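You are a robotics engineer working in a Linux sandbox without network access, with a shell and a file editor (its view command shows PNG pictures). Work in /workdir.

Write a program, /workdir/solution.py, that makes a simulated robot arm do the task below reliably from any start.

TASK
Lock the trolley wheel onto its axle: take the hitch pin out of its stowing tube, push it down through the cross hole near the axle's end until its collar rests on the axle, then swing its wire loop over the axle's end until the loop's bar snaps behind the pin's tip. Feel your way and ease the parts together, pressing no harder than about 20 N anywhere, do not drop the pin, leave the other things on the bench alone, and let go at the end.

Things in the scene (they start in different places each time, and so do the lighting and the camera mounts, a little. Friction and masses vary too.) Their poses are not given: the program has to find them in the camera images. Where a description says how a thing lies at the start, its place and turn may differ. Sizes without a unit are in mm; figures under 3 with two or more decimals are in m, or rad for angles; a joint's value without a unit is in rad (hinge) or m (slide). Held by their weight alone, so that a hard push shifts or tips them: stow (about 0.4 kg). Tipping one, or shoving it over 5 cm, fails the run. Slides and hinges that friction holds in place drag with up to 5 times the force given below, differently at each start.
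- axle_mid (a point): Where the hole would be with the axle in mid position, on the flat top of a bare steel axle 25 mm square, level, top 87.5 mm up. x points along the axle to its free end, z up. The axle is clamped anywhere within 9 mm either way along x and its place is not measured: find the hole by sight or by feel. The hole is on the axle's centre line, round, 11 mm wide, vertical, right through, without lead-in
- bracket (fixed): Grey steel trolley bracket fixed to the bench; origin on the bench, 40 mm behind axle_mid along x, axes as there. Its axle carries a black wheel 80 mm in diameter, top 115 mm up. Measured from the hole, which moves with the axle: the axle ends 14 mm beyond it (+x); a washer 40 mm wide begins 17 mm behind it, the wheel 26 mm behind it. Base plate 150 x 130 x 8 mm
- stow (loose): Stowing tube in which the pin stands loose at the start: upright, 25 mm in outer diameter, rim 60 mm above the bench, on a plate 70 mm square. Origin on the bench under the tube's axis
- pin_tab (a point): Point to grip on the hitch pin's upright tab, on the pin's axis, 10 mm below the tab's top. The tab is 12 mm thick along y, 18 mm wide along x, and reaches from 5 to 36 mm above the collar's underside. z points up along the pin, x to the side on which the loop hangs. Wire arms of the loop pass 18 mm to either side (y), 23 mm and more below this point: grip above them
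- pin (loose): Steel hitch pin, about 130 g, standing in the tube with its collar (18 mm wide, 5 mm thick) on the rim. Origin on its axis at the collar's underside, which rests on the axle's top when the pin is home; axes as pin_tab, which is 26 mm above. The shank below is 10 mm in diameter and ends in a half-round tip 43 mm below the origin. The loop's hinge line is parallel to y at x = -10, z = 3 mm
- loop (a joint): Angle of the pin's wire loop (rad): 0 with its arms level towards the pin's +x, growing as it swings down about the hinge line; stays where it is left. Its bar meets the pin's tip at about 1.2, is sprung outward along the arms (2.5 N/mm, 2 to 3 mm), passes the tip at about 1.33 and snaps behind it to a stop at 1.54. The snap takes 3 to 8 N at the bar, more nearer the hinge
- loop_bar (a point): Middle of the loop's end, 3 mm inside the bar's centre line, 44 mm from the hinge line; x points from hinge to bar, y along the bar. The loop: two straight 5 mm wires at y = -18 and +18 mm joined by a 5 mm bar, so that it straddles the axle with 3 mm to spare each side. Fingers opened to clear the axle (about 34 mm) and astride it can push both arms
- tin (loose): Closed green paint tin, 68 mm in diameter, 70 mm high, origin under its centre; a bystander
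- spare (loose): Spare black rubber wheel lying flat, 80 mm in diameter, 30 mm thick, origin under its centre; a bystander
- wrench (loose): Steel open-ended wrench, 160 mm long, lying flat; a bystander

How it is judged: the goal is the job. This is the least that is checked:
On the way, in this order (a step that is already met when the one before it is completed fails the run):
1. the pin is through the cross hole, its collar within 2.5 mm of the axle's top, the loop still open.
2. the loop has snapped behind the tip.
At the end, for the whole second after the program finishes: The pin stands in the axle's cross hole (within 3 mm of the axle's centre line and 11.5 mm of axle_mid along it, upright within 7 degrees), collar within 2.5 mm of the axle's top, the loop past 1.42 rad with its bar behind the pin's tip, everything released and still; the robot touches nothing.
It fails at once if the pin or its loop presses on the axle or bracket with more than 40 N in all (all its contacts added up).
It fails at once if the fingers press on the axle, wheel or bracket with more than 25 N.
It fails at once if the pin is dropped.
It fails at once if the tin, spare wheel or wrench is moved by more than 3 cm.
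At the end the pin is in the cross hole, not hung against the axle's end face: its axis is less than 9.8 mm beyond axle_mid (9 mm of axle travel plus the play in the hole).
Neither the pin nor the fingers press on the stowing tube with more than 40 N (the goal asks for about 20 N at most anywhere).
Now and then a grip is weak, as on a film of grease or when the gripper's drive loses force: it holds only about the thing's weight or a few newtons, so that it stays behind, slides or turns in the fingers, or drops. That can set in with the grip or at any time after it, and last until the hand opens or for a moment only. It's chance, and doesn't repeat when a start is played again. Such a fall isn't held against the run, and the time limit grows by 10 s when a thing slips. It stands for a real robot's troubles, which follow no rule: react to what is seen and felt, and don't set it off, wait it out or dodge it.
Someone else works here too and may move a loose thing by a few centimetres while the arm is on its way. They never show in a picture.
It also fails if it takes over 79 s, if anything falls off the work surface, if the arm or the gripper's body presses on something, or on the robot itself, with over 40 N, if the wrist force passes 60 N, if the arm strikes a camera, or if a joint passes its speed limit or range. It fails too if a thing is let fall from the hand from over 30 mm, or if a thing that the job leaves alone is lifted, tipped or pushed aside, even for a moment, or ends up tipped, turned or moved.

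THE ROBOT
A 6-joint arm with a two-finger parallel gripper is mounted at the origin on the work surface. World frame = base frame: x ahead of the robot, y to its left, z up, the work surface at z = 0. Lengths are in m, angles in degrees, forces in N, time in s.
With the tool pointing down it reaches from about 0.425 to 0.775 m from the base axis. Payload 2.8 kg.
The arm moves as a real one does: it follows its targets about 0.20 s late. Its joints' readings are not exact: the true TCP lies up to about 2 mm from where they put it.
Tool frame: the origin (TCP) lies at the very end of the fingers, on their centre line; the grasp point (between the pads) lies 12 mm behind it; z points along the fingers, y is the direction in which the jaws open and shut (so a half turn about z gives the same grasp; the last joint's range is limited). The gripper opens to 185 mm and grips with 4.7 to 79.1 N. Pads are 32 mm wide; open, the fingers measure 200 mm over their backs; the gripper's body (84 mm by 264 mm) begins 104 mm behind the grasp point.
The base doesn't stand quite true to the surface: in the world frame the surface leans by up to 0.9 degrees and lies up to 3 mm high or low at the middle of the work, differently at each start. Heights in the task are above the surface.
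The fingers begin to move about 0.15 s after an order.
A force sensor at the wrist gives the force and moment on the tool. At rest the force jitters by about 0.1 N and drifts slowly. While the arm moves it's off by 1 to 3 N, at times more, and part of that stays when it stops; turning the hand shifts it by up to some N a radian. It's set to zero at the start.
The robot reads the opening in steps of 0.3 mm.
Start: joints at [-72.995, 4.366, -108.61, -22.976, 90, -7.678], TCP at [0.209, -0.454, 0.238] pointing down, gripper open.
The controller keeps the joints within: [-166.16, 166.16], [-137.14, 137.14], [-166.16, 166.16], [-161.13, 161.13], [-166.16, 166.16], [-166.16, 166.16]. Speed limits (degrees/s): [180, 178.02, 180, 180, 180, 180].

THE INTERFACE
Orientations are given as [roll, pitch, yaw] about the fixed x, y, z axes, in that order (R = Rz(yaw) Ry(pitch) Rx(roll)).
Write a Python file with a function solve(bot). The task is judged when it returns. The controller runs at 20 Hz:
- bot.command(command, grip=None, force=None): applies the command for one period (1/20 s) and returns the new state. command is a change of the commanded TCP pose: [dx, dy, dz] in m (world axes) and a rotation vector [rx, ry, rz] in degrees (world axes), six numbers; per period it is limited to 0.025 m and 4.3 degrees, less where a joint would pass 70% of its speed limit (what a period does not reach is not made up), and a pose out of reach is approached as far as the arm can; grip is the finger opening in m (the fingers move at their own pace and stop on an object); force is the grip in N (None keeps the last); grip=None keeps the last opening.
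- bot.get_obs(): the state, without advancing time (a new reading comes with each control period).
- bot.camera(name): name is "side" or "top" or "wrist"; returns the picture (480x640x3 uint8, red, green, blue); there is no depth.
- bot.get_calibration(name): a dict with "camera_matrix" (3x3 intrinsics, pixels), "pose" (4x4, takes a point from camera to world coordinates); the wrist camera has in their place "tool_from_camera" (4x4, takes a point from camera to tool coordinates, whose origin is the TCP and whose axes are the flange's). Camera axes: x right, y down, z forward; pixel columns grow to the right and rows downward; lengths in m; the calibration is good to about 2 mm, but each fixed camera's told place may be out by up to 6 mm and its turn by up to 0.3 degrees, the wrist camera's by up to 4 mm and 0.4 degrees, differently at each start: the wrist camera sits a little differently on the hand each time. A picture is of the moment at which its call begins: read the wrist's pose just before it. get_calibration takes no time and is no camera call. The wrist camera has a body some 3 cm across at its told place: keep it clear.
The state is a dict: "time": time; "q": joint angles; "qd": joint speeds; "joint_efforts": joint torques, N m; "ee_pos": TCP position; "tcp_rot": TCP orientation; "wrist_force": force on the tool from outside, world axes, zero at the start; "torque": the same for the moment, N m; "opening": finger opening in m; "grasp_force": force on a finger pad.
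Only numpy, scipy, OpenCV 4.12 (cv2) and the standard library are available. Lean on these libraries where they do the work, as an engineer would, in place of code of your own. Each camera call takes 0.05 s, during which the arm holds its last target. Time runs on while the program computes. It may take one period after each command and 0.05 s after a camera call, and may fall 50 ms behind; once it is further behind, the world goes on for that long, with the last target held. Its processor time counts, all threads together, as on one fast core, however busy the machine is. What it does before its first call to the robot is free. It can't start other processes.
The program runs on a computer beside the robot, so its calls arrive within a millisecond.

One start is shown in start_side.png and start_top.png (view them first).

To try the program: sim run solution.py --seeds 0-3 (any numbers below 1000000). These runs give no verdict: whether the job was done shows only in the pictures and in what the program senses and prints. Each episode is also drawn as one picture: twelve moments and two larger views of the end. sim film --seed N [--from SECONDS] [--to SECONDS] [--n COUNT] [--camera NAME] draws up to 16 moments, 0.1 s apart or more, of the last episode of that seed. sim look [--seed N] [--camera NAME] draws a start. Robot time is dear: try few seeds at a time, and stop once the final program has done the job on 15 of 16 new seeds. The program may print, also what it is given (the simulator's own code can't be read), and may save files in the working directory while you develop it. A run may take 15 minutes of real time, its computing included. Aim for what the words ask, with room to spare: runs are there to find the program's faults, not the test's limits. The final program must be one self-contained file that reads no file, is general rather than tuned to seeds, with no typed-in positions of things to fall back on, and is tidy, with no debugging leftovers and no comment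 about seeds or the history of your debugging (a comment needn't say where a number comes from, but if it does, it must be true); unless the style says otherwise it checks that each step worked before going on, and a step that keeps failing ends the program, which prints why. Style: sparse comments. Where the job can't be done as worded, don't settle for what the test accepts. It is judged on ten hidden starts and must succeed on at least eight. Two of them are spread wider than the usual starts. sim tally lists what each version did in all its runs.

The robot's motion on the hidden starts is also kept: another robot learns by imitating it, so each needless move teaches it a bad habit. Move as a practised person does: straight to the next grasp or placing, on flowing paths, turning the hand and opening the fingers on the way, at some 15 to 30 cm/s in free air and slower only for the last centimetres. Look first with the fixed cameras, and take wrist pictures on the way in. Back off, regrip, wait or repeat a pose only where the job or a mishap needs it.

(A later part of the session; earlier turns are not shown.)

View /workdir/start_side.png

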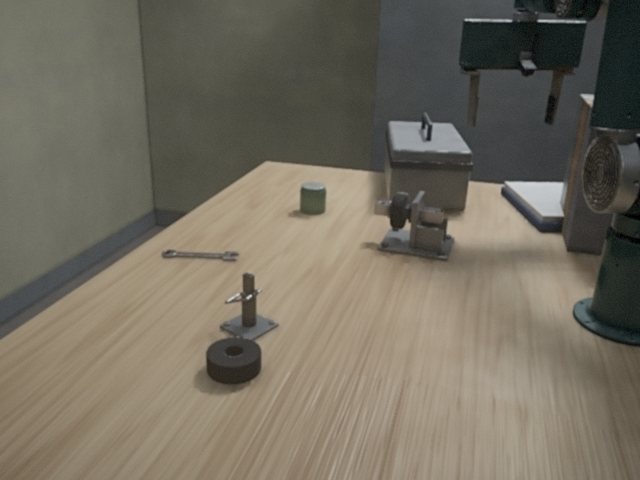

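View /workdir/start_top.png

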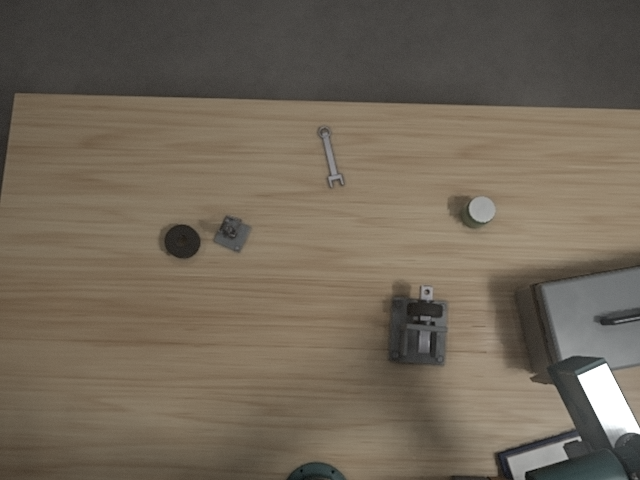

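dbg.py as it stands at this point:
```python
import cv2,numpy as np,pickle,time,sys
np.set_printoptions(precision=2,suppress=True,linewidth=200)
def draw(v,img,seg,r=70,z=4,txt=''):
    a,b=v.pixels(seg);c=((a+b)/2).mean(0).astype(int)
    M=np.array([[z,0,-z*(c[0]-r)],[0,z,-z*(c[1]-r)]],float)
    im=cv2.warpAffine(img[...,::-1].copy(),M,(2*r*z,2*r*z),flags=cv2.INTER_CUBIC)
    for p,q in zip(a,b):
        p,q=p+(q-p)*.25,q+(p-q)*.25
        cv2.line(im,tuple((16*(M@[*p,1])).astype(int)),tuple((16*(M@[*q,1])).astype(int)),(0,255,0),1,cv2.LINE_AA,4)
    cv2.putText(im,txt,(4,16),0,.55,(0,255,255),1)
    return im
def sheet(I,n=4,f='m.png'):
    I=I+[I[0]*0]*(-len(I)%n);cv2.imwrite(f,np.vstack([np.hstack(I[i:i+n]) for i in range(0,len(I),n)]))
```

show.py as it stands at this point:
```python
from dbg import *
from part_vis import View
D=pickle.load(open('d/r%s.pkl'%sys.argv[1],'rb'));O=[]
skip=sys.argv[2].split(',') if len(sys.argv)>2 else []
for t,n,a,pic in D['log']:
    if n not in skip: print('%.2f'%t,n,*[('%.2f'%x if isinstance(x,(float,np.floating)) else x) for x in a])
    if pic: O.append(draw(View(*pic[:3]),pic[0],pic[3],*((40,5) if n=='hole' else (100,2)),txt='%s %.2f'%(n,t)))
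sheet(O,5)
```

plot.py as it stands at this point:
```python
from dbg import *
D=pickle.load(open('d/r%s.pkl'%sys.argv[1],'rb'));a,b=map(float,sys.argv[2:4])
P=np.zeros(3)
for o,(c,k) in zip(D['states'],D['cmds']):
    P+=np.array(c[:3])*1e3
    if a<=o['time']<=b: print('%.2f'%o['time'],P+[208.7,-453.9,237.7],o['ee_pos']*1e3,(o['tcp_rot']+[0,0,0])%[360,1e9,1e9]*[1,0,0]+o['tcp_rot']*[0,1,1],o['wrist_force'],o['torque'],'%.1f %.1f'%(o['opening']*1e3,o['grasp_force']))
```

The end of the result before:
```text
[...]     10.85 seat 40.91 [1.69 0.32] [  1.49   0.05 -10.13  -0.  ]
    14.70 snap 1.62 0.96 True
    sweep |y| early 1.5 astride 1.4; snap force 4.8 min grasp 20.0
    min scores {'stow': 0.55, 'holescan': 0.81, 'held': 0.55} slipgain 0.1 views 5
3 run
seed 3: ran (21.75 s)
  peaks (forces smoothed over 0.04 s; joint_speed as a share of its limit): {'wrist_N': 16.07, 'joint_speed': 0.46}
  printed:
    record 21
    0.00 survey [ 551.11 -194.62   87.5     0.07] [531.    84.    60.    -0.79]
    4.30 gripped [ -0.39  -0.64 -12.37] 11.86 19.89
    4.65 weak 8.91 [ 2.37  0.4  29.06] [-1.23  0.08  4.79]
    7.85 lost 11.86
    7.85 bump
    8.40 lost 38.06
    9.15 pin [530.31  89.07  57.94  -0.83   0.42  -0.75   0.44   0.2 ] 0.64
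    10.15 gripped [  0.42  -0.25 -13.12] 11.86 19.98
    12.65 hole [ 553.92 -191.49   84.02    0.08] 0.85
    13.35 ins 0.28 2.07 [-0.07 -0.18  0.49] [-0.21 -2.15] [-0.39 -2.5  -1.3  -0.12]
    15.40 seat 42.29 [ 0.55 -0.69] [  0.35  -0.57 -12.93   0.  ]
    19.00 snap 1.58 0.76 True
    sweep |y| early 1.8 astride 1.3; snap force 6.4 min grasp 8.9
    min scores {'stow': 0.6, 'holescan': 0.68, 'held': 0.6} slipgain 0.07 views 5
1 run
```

```bash
cd /workdir; cat > ident3.py <<'E'
from dbg import *
from scipy.optimize import least_squares
for n in sys.argv[1:]:
    D=pickle.load(open('d/r%s.pkl'%n,'rb'));o0=D['pics'][0][1]
    t=np.array([o['time'] for o in D['states']]);dC=np.array([c[:3] for c,k in D['cmds']])*1e3
    P=np.array([o['ee_pos'] for o in D['states']])*1e3;p0=o0['ee_pos']*1e3
    te=[l[0] for l in D['log'] if l[1]=='insert'][0]+.5
    def M(g):
        x=np.maximum(t[:,None]-(t[None,:]-.05)-g[0],0)/g[1];return p0+(1-(1+x)*np.exp(-x))@dC
    r=least_squares(lambda g:(M(g)-P)[t<te].ravel(),[.08,.07],loss='soft_l1')
    e=M(r.x)-P
    print(n,'%.3f %.3f total %.3f'%(*r.x,r.x[0]+2*r.x[1]),'rms',e[t<te].std(0),'end offset',e[-1], 'max step %.1f'%np.linalg.norm(dC,axis=1).max())
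E
python3 ident3.py 2 3 4 5 6 7 8 9 10 11 12 13 14 15 16 17 18 19 20 21; python3 show.py 20 loop,stow,pin | sed -n 1,75p | cut -c1-130
```

```text
2 0.069 0.082 total 0.232 rms [2.02 1.66 1.62] end offset [ 0.8  -1.82 -0.34] max step 24.5
3 0.074 0.078 total 0.229 rms [1.82 1.74 2.3 ] end offset [ 0.03  0.37 -0.45] max step 24.5
4 0.080 0.071 total 0.222 rms [1.12 0.82 1.63] end offset [ 0.05  0.42 -0.24] max step 24.5
5 0.087 0.069 total 0.224 rms [1.43 0.64 1.78] end offset [ 0.02  0.3  -0.19] max step 24.5
6 0.096 0.065 total 0.225 rms [1.7  0.86 1.4 ] end offset [ 0.04  0.36 -0.19] max step 24.5
7 0.087 0.068 total 0.223 rms [1.89 0.66 1.49] end offset [ 0.31  0.69 -0.22] max step 24.5
8 0.085 0.069 total 0.223 rms [1.44 0.77 1.47] end offset [ 0.11  0.7  -0.23] max step 24.5
9 0.100 0.062 total 0.224 rms [1.43 1.09 1.42] end offset [ 0.06  0.52 -0.18] max step 24.5
10 0.082 0.069 total 0.220 rms [0.9  0.58 1.6 ] end offset [ 0.03  0.3  -0.19] max step 24.5
11 0.086 0.069 total 0.224 rms [1.8  0.94 1.41] end offset [ 0.15  0.65 -0.23] max step 24.5
12 0.092 0.067 total 0.226 rms [1.52 1.08 1.6 ] end offset [ 0.06  0.41 -0.18] max step 24.5
13 0.083 0.070 total 0.224 rms [1.47 0.83 1.53] end offset [ 0.34  0.22 -0.06] max step 24.5
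14 0.105 0.060 total 0.225 rms [1.46 0.87 1.43] end offset [ 0.06  0.69 -0.14] max step 24.5
15 0.090 0.068 total 0.226 rms [1.58 1.17 1.85] end offset [-0.02  0.41 -0.31] max step 24.5
16 0.096 0.063 total 0.222 rms [1.33 0.89 1.42] end offset [ 0.17  0.23 -0.19] max step 24.5
17 0.079 0.073 total 0.225 rms [1.58 0.58 1.59] end offset [ 0.1   0.34 -0.32] max step 24.5
18 0.088 0.069 total 0.225 rms [1.52 0.99 1.72] end offset [-0.05  0.46 -0.23] max step 19.0
19 0.096 0.063 total 0.223 rms [1.59 0.77 1.57] end offset [ 0.01  0.68 -0.19] max step 19.0
20 0.085 0.069 total 0.224 rms [1.22 0.76 1.63] end offset [ 0.14  0.08 -0.31] max step 19.0
21 0.094 0.067 total 0.227 rms [1.58 0.96 1.5 ] end offset [ 0.04  0.6  -0.3 ] max step 19.0
0.00 survey [472.25  90.75  87.5   -0.45] [ 600. -222.   60.    0.]
1.15 cal [ 1.6  -3.9  -2.71  0.  ] 1.27
3.40 close
3.75 gripped [ -0.55   0.06 -12.9 ] 11.86 19.94
4.35 held [ -0.78  -0.21 -11.79   0.     0.29] 0.29 [-2.54  0.   -7.84 -0.03  0.32] 0.50 0.29
4.60 held [ -1.    -0.09 -11.87   0.     0.27] 0.62 [-2.38 -0.01 -9.02 -0.05  0.32] 0.72 0.62
4.85 held [ -1.88   0.03 -12.81   0.     0.36] 0.52 [ -4.1    0.01 -19.08  -0.02   0.31] 0.64 0.52
5.10 held [ -2.    -0.05 -12.94   0.     0.38] 0.70 [ -3.89  -0.01 -19.53  -0.01   0.34] 0.77 0.70
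5.35 held [ -2.13  -0.11 -12.94   0.     0.41] 0.71 [ -5.24   0.01 -19.28  -0.06   0.37] 0.81 0.71
5.60 held [ -2.18  -0.13 -13.1    0.     0.41] 0.82 [ -4.03  -0.14 -14.53  -0.04   0.41] 0.86 0.82
5.70 holescan 0.90 0.67 [-6.65  1.88  0.  ]
5.75 hole [465.35  92.68  83.69  -0.45] 0.24
5.85 held [ -2.25  -0.16 -13.33   0.     0.41] 0.72 [ -4.19  -0.13 -18.54  -0.01   0.42] 0.82 0.72
5.95 holescan 1.00 0.75 [ 0.56 -1.6   0.  ]
6.00 hole [465.73  90.95  83.67  -0.45] 0.40
6.10 held [ -2.84   0.29 -13.34   0.     0.46] 0.76 [ -3.95  -0.14 -17.46  -0.01   0.43] 0.78 0.76
6.35 held [ -2.89   0.33 -13.48   0.     0.46] 0.64 [ -3.22   0.33 -14.78  -0.01   0.45] 0.65 0.64
6.55 insert
6.55 ins -24.18 -7.66 [-0.1   0.2   0.13] [ 0.06 -0.39] [-2.21  1.71 -2.94 -0.08]
6.60 held [ -2.03   0.27 -13.46   0.     0.51] 0.66 [ -3.72   0.33 -14.89  -0.05   0.46] 0.66 0.66
6.60 ins -19.42 -6.12 [ 0.15 -0.01 -0.09] [ 0.05 -0.15] [-2.21  1.71 -2.94 -0.08]
6.70 ins -11.54 -3.73 [ 0.32 -0.23 -0.11] [-0.8   0.19] [-2.21  1.71 -2.94 -0.08]
6.75 ins -8.92 -3.03 [-0.09  0.11 -0.07] [-0.88  0.33] [-2.21  1.71 -2.94 -0.08]
6.80 ins -6.86 -2.47 [ 0.01  0.02 -0.19] [-0.74  0.45] [-2.21  1.71 -2.94 -0.08]
6.85 ins -5.07 -1.92 [-0.04  0.17  0.02] [-0.71  0.56] [-2.21  1.71 -2.94 -0.08]
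6.90 ins -3.54 -1.37 [ 0.04 -0.13  0.4 ] [-0.79  0.6 ] [-2.2   1.7  -2.95 -0.08]
6.95 ins -2.31 -0.85 [-0.03  0.14  0.18] [-0.85  0.66] [-2.19  1.69 -2.95 -0.08]
7.00 ins -1.35 -0.32 [-0.11 -0.12  0.41] [-0.9  0.7] [-2.17  1.68 -2.96 -0.07]
7.05 ins -0.64 0.20 [ 0.4  -1.01  1.53] [-0.8   0.67] [-2.15  1.67 -2.95 -0.07]
7.10 ins -0.17 0.63 [ 0.9  -1.84  2.64] [-0.52  0.66] [-2.15  1.67 -2.95 -0.07]
7.15 ins 0.23 0.97 [ 1.04 -2.63  3.19] [-0.29  0.62] [-2.15  1.67 -2.95 -0.07]
7.20 ins 0.75 1.27 [ 1.61 -3.59  3.12] [-0.2   0.41] [-2.15  1.67 -2.95 -0.07]
7.25 ins 1.32 1.58 [ 2.08 -4.26  3.12] [-0.26  0.23] [-2.15  1.67 -2.95 -0.07]
7.30 ins 1.85 1.88 [ 2.32 -4.76  2.75] [-0.33  0.11] [-2.15  1.67 -2.95 -0.07]
7.35 ins 2.36 2.21 [ 2.71 -4.81  2.17] [-0.44  0.08] [-2.15  1.67 -2.95 -0.07]
7.40 ins 2.82 2.59 [ 2.74 -5.07  2.25] [-0.49  0.08] [-2.15  1.67 -2.95 -0.07]
7.45 ins 3.32 2.97 [ 2.32 -4.93  1.46] [-0.65  0.07] [-2.15  1.67 -2.95 -0.07]
7.50 ins 3.79 3.40 [ 2.51 -5.    1.25] [-0.72  0.06] [-2.15  1.67 -2.95 -0.07]
7.55 ins 4.16 3.85 [ 2.28 -4.97  1.66] [-0.68  0.07] [-2.15  1.67 -2.95 -0.07]
7.60 ins 5.04 4.27 [-0.45 -1.9   0.58] [-1.31  0.17] [-2.15  1.67 -2.95 -0.07]
7.65 ins 5.72 4.78 [-0.61 -0.72  0.77] [-1.6   0.21] [-2.15  1.67 -2.95 -0.07]
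7.70 ins 6.23 5.27 [-0.31 -0.78  0.41] [-1.59  0.2 ] [-2.15  1.67 -2.95 -0.07]
7.75 ins 6.58 5.85 [-0.71 -1.19  0.59] [-1.4   0.19] [-2.15  1.67 -2.95 -0.07]
7.80 ins 7.02 6.54 [-1.25 -1.16  0.76] [-1.34  0.16] [-2.15  1.67 -2.95 -0.07]
7.85 ins 7.47 7.37 [-1.2  -1.64  0.96] [-1.24  0.11] [-2.15  1.67 -2.95 -0.07]
7.90 ins 8.04 8.34 [-1.63 -1.11  0.8 ] [-1.21  0.02] [-2.15  1.67 -2.95 -0.07]
7.95 ins 8.62 9.55 [-1.98 -0.74  0.56] [-1.09 -0.08] [-2.15  1.67 -2.95 -0.07]
8.00 ins 9.39 11.07 [-2.38  0.13  0.9 ] [-1.08 -0.17] [-2.15  1.67 -2.95 -0.07]
8.05 ins 10.29 12.84 [-2.82  0.3   1.16] [-1.02 -0.25] [-2.15  1.67 -2.95 -0.07]
8.10 ins 11.39 14.89 [-3.19  0.66  1.13] [-0.95 -0.39] [-2.15  1.67 -2.95 -0.07]
8.15 ins 12.74 16.99 [-3.54  0.85  1.45] [-0.93 -0.44] [-2.15  1.67 -2.95 -0.07]
8.20 ins 14.32 18.97 [-3.39  1.13  1.46] [-0.91 -0.5 ] [-2.15  1.67 -2.95 -0.07]
8.25 ins 16.11 20.95 [-3.59  1.33  1.07] [-0.91 -0.56] [-2.15  1.67 -2.95 -0.07]
8.30 ins 18.03 23.07 [-3.66  1.63  0.95] [-0.92 -0.59] [-2.15  1.67 -2.95 -0.07]
8.35 ins 19.98 25.23 [-3.94  2.    1.12] [-0.91 -0.61] [-2.15  1.67 -2.95 -0.07]
8.40 ins 21.94 27.33 [-3.6   1.7   0.99] [-0.89 -0.65] [-2.15  1.67 -2.95 -0.07]
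8.45 ins 23.96 29.47 [-3.43  1.6   1.21] [-0.88 -0.63] [-2.15  1.67 -2.95 -0.07]
8.50 ins 26.01 31.54 [-3.18  1.85  1.16] [-0.86 -0.67] [-2.15  1.67 -2.95 -0.07]
8.55 ins 28.04 33.52 [-3.31  1.62  0.95] [-0.84 -0.68] [-2.15  1.67 -2.95 -0.07]
8.60 ins 30.10 35.17 [-3.21  2.14  0.71] [-0.84 -0.71] [-2.15  1.67 -2.95 -0.07]
8.65 ins 32.11 36.54 [-2.89  2.02  0.81] [-0.84 -0.71] [-2.15  1.67 -2.95 -0.07]
8.70 ins 34.02 37.60 [-2.54  1.66  0.47] [-0.85 -0.74] [-2.15  1.67 -2.95 -0.07]
8.75 ins 35.26 38.49 [-4.11 -0.54 15.65] [-0.24 -0.82] [-2.15  1.67 -2.95 -0.07]
8.80 ins 35.53 38.12 [-9.86 -3.37 22.87] [ 1.25 -1.15] [-2.15  1.67 -2.95 -0.07]
8.85 ins 35.71 37.70 [-12.27  -3.82  28.38] [ 2.28 -1.5 ] [-2.15  1.67 -2.95 -0.07]
8.90 ins 35.83 37.24 [-12.8   -4.06  30.29] [ 2.87 -1.73] [-2.15  1.67 -2.95 -0.07]
8.95 ins 35.84 36.72 [-12.82  -3.82  30.05] [ 3.11 -1.79] [-2.15  1.67 -2.95 -0.07]
9.00 ins 35.86 36.14 [-12.49  -3.25  31.22] [ 3.08 -1.83] [-2.15  1.67 -2.95 -0.07]
9.05 ins 35.88 35.49 [-12.2   -2.87  32.26] [ 3.05 -1.82] [-2.15  1.67 -2.95 -0.07]
9.10 ins 35.91 34.77 [-12.3   -2.55  32.44] [ 3.03 -1.81] [-2.15  1.67 -2.95 -0.07]
9.15 ins 35.86 33.96 [-10.35  -1.93  25.58] [ 3.   -1.83] [-2.15  1.67 -2.95 -0.07]
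9.20 ins 35.77 33.06 [-2.78 -0.83 14.42] [ 2.8  -1.85] [-2.15  1.67 -2.95 -0.07]
9.25 ins 35.71 32.05 [1.54 0.08 7.97] [ 2.34 -1.94] [-2.15  1.67 -2.95 -0.07]
9.30 ins 35.64 31.73 [ 5.39 -0.52  1.21] [ 1.6  -2.06] [-2.15  1.67 -2.95 -0.07]
9.35 ins 35.65 33.17 [6.12 1.07 0.01] [ 0.5  -2.09] [-2.15  1.67 -2.95 -0.07]
```

```bash
cd /workdir; python3 plot.py 20 3.7 5.2 | cut -c1-170; python3 - <<'E'
import pickle,numpy as np
for n in range(2,22):
    D=pickle.load(open('d/r%d.pkl'%n,'rb'))
    w=[(round(o['time'],2),round(o['grasp_force'],1)) for o in D['states'] if abs(o['opening']-.01186)<.0004 and o['grasp_force']<17]
    print(n,w[:2],w[-1:],len(w))
E
python3 show.py 20 loop,stow,pin,ins | tail -32 | cut -c1-130
```

View /workdir/m.png

```text
3.70 [ 601.1  -226.65   67.31] [ 601.52 -226.93   68.81] [179.98  -0.04  -0.16] [-2.17 -0.21  0.2 ] [ 0.02 -0.06  0.03] 17.5 0.0
3.75 [ 601.1  -226.65   67.31] [ 601.54 -226.94   68.72] [179.98  -0.04  -0.15] [-2.17 -0.97  0.24] [-0.22 -0.05  0.04] 11.9 19.9
3.80 [ 601.55 -226.82   68.99] [ 601.59 -226.97   68.72] [179.97  -0.05  -0.16] [-2.53 -0.6   1.35] [-0.11  0.09  0.04] 11.9 19.9
3.85 [ 602.29 -227.1    72.4 ] [ 601.58 -226.99   68.71] [179.97  -0.05  -0.16] [-2.45 -0.55  1.29] [-0.1   0.06  0.05] 11.9 19.9
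3.90 [ 602.75 -227.28   76.03] [ 601.61 -226.98   68.73] [179.97  -0.05  -0.16] [-2.5  -0.63  1.46] [-0.09  0.07  0.03] 11.9 19.9
3.95 [ 603.03 -227.38   80.15] [ 601.35 -226.89   68.65] [180.     0.01  -0.16] [-0.41 -2.52  6.74] [-0.54 -0.45  0.02] 11.9 19.9
4.00 [ 603.19 -227.44   84.81] [ 600.48 -226.38   68.79] [180.12   0.23  -0.15] [-0.7  -0.66 -1.87] [-0.13 -0.33  0.02] 11.9 19.9
4.05 [ 603.29 -227.48   90.1 ] [ 599.55 -225.93   70.01] [180.24   0.48  -0.16] [-1.52 -0.04 -2.99] [ 0.   -0.21  0.02] 11.9 19.9
4.10 [ 603.35 -227.5    96.1 ] [ 599.71 -226.01   73.39] [180.26   0.53  -0.16] [-2.18  0.1  -2.86] [ 0.05 -0.05  0.03] 11.9 19.9
4.15 [ 603.39 -227.52  102.89] [ 600.52 -226.42   78.48] [180.22   0.45  -0.16] [-1.84 -0.34 -2.02] [ 0.02 -0.07  0.02] 11.9 19.9
4.20 [ 603.41 -227.52  110.39] [ 601.34 -226.88   84.5 ] [180.17   0.34  -0.16] [-2.86 -0.29 -2.65] [-0.    0.11  0.02] 11.9 19.9
4.25 [ 603.42 -227.53  117.89] [ 601.95 -227.14   90.91] [180.13   0.26  -0.16] [-2.23  0.18 -2.1 ] [0.15 0.18 0.02] 11.9 19.9
4.30 [ 603.43 -227.53  125.39] [ 602.31 -227.31   97.56] [180.11   0.21  -0.16] [-3.1  -0.2  -1.39] [0.16 0.19 0.02] 11.9 19.9
4.35 [ 603.35 -226.12  132.82] [ 602.44 -227.4   104.34] [180.1    0.2   -0.16] [-2.56 -0.48 -1.57] [0.15 0.19 0.03] 11.9 19.9
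4.45 [ 599.35 -216.36  147.88] [ 603.06 -227.67  118.72] [180.04   0.07  -0.2 ] [-1.22 -0.62 -0.88] [ 0.01 -0.09  0.03] 11.9 19.9
4.50 [ 596.56 -209.83  155.33] [ 602.88 -227.06  125.17] [180.02   0.04  -0.66] [-0.94 -1.89 -1.65] [-0.14 -0.14  0.04] 11.9 19.9
4.55 [ 593.18 -201.75  162.42] [ 601.45 -224.34  131.8 ] [180.06   0.12  -1.54] [-0.93 -1.41 -2.28] [-0.1  -0.11  0.02] 11.9 19.9
4.60 [ 589.26 -192.23  168.77] [ 600.09 -220.22  139.91] [180.04   0.09  -2.56] [-2.18 -1.02 -2.24] [-0.03 -0.01  0.02] 11.9 19.9
4.70 [ 582.51 -175.8   175.51] [ 598.22 -209.36  158.55] [179.85  -0.41  -4.6 ] [-0.36  0.38  0.53] [ 0.05 -0.09  0.03] 11.9 19.9
4.75 [ 575.61 -158.96  180.97] [ 596.11 -203.11  165.26] [179.81  -0.53  -5.58] [-0.01 -1.06 -0.64] [-0.12 -0.11  0.03] 11.9 19.9
4.80 [ 571.03 -147.8   183.51] [ 592.67 -194.75  170.41] [179.84  -0.5   -6.79] [ 0.24 -1.44 -1.29] [-0.17 -0.11  0.02] 11.9 19.9
4.85 [ 566.47 -136.69  185.52] [ 588.22 -183.99  175.07] [179.87  -0.45  -7.96] [-0.18 -1.19 -2.1 ] [-0.06 -0.06  0.01] 11.9 19.9
4.95 [ 559.35 -119.26  188.04] [ 579.01 -161.14  183.27] [179.91  -0.45  -9.99] [-0.91  0.64 -1.28] [0.18 0.02 0.02] 11.9 19.9
5.00 [ 552.8  -103.28  189.54] [ 575.14 -151.46  186.25] [179.91  -0.47 -10.9 ] [-0.9  -0.56 -0.2 ] [-0.05 -0.08  0.02] 11.9 19.9
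5.05 [548.12 -92.06 190.11] [ 570.75 -140.92  188.28] [179.94  -0.42 -12.03] [-0.53 -1.53 -0.51] [-0.1  -0.12  0.02] 11.9 19.9
5.10 [543.38 -80.84 190.46] [ 565.33 -128.85  189.51] [179.97  -0.26 -13.1 ] [-1.64 -1.05 -0.25] [-0.01 -0.08  0.01] 11.9 19.9
5.20 [536.02 -63.33 190.9 ] [ 554.61 -104.79  191.3 ] [180.    -0.05 -14.92] [-1.58  1.67 -1.47] [0.19 0.03 0.01] 11.9 19.9
2 [] [] 0
3 [] [] 0
4 [] [] 0
5 [] [] 0
6 [] [] 0
7 [] [] 0
8 [] [] 0
9 [] [] 0
10 [] [] 0
11 [] [] 0
12 [] [] 0
13 [] [] 0
14 [] [] 0
15 [] [] 0
16 [] [] 0
17 [(4.03, 7.8), (4.08, 7.0)] [(4.68, 0.0)] 7
18 [] [] 0
19 [] [] 0
20 [(7.6, 10.8), (7.65, 9.7)] [(7.65, 9.7)] 2
21 [(4.6, 12.9), (4.65, 8.9)] [(4.65, 8.9)] 2
5.60 held [ -2.18  -0.13 -13.1    0.     0.41] 0.82 [ -4.03  -0.14 -14.53  -0.04   0.41] 0.86 0.82
5.70 holescan 0.90 0.67 [-6.65  1.88  0.  ]
5.75 hole [465.35  92.68  83.69  -0.45] 0.24
5.85 held [ -2.25  -0.16 -13.33   0.     0.41] 0.72 [ -4.19  -0.13 -18.54  -0.01   0.42] 0.82 0.72
5.95 holescan 1.00 0.75 [ 0.56 -1.6   0.  ]
6.00 hole [465.73  90.95  83.67  -0.45] 0.40
6.10 held [ -2.84   0.29 -13.34   0.     0.46] 0.76 [ -3.95  -0.14 -17.46  -0.01   0.43] 0.78 0.76
6.35 held [ -2.89   0.33 -13.48   0.     0.46] 0.64 [ -3.22   0.33 -14.78  -0.01   0.45] 0.65 0.64
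6.55 insert
6.60 held [ -2.03   0.27 -13.46   0.     0.51] 0.66 [ -3.72   0.33 -14.89  -0.05   0.46] 0.66 0.66
11.70 blocked
12.80 held [ -2.02   0.79 -14.03   0.     0.52] 0.39 [ -0.83   0.73 -19.61  -0.04   0.5 ] 0.64 0.39
13.05 held [ -1.91   0.74 -13.91   0.     0.52] 0.36 [ -0.66   0.74 -18.76  -0.03   0.5 ] 0.64 0.36
13.05 SLIP [ -0.66   0.74 -18.76  -0.03   0.5 ]
13.30 held [ -0.42   0.8  -18.7   -0.03   0.51] 0.77 [ -0.5    0.8  -18.99  -0.03   0.51] 0.77 0.77
13.40 holescan 0.90 0.84 [ 0.56 -1.6   0.  ]
13.45 hole [466.45  89.73  84.88  -0.45] 0.87
13.55 held [ -0.5    0.89 -18.73  -0.03   0.5 ] 0.82 [ -0.17   0.89 -17.71  -0.03   0.51] 0.83 0.82
13.65 holescan 0.83 0.89 [ 0.19 -0.53  0.  ]
13.70 hole [466.9   89.49  86.71  -0.46] 0.91
13.80 held [ -0.46   0.96 -18.67  -0.03   0.52] 0.85 [ -0.16   0.96 -17.55  -0.03   0.52] 0.85 0.85
13.90 holescan 0.83 0.91 [ 0.5 -0.5  0. ]
13.95 hole [467.13  89.33  87.05  -0.46] 0.90
14.05 held [ -0.01   0.95 -18.77  -0.03   0.54] 0.70 [ -0.69   1.01 -17.4   -0.07   0.51] 0.74 0.70
14.15 holescan 0.83 0.90 [0.5 0.  0. ]
14.15 insert
14.20 hole [467.2   89.33  87.14  -0.46] 0.85
14.30 held [ -0.11   0.93 -18.75  -0.03   0.53] 0.74 [ -0.16   1.05 -16.7   -0.05   0.53] 0.77 0.74
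14.40 holescan 0.67 0.73 [ 0.5 -0.5  0. ]
14.45 hole [467.01  89.36  86.93  -0.47] 0.82
17.25 seat 45.06 [0.08 0.32] [ -0.18   0.93 -18.74  -0.03]
20.90 snap 1.60 1.16 True
```

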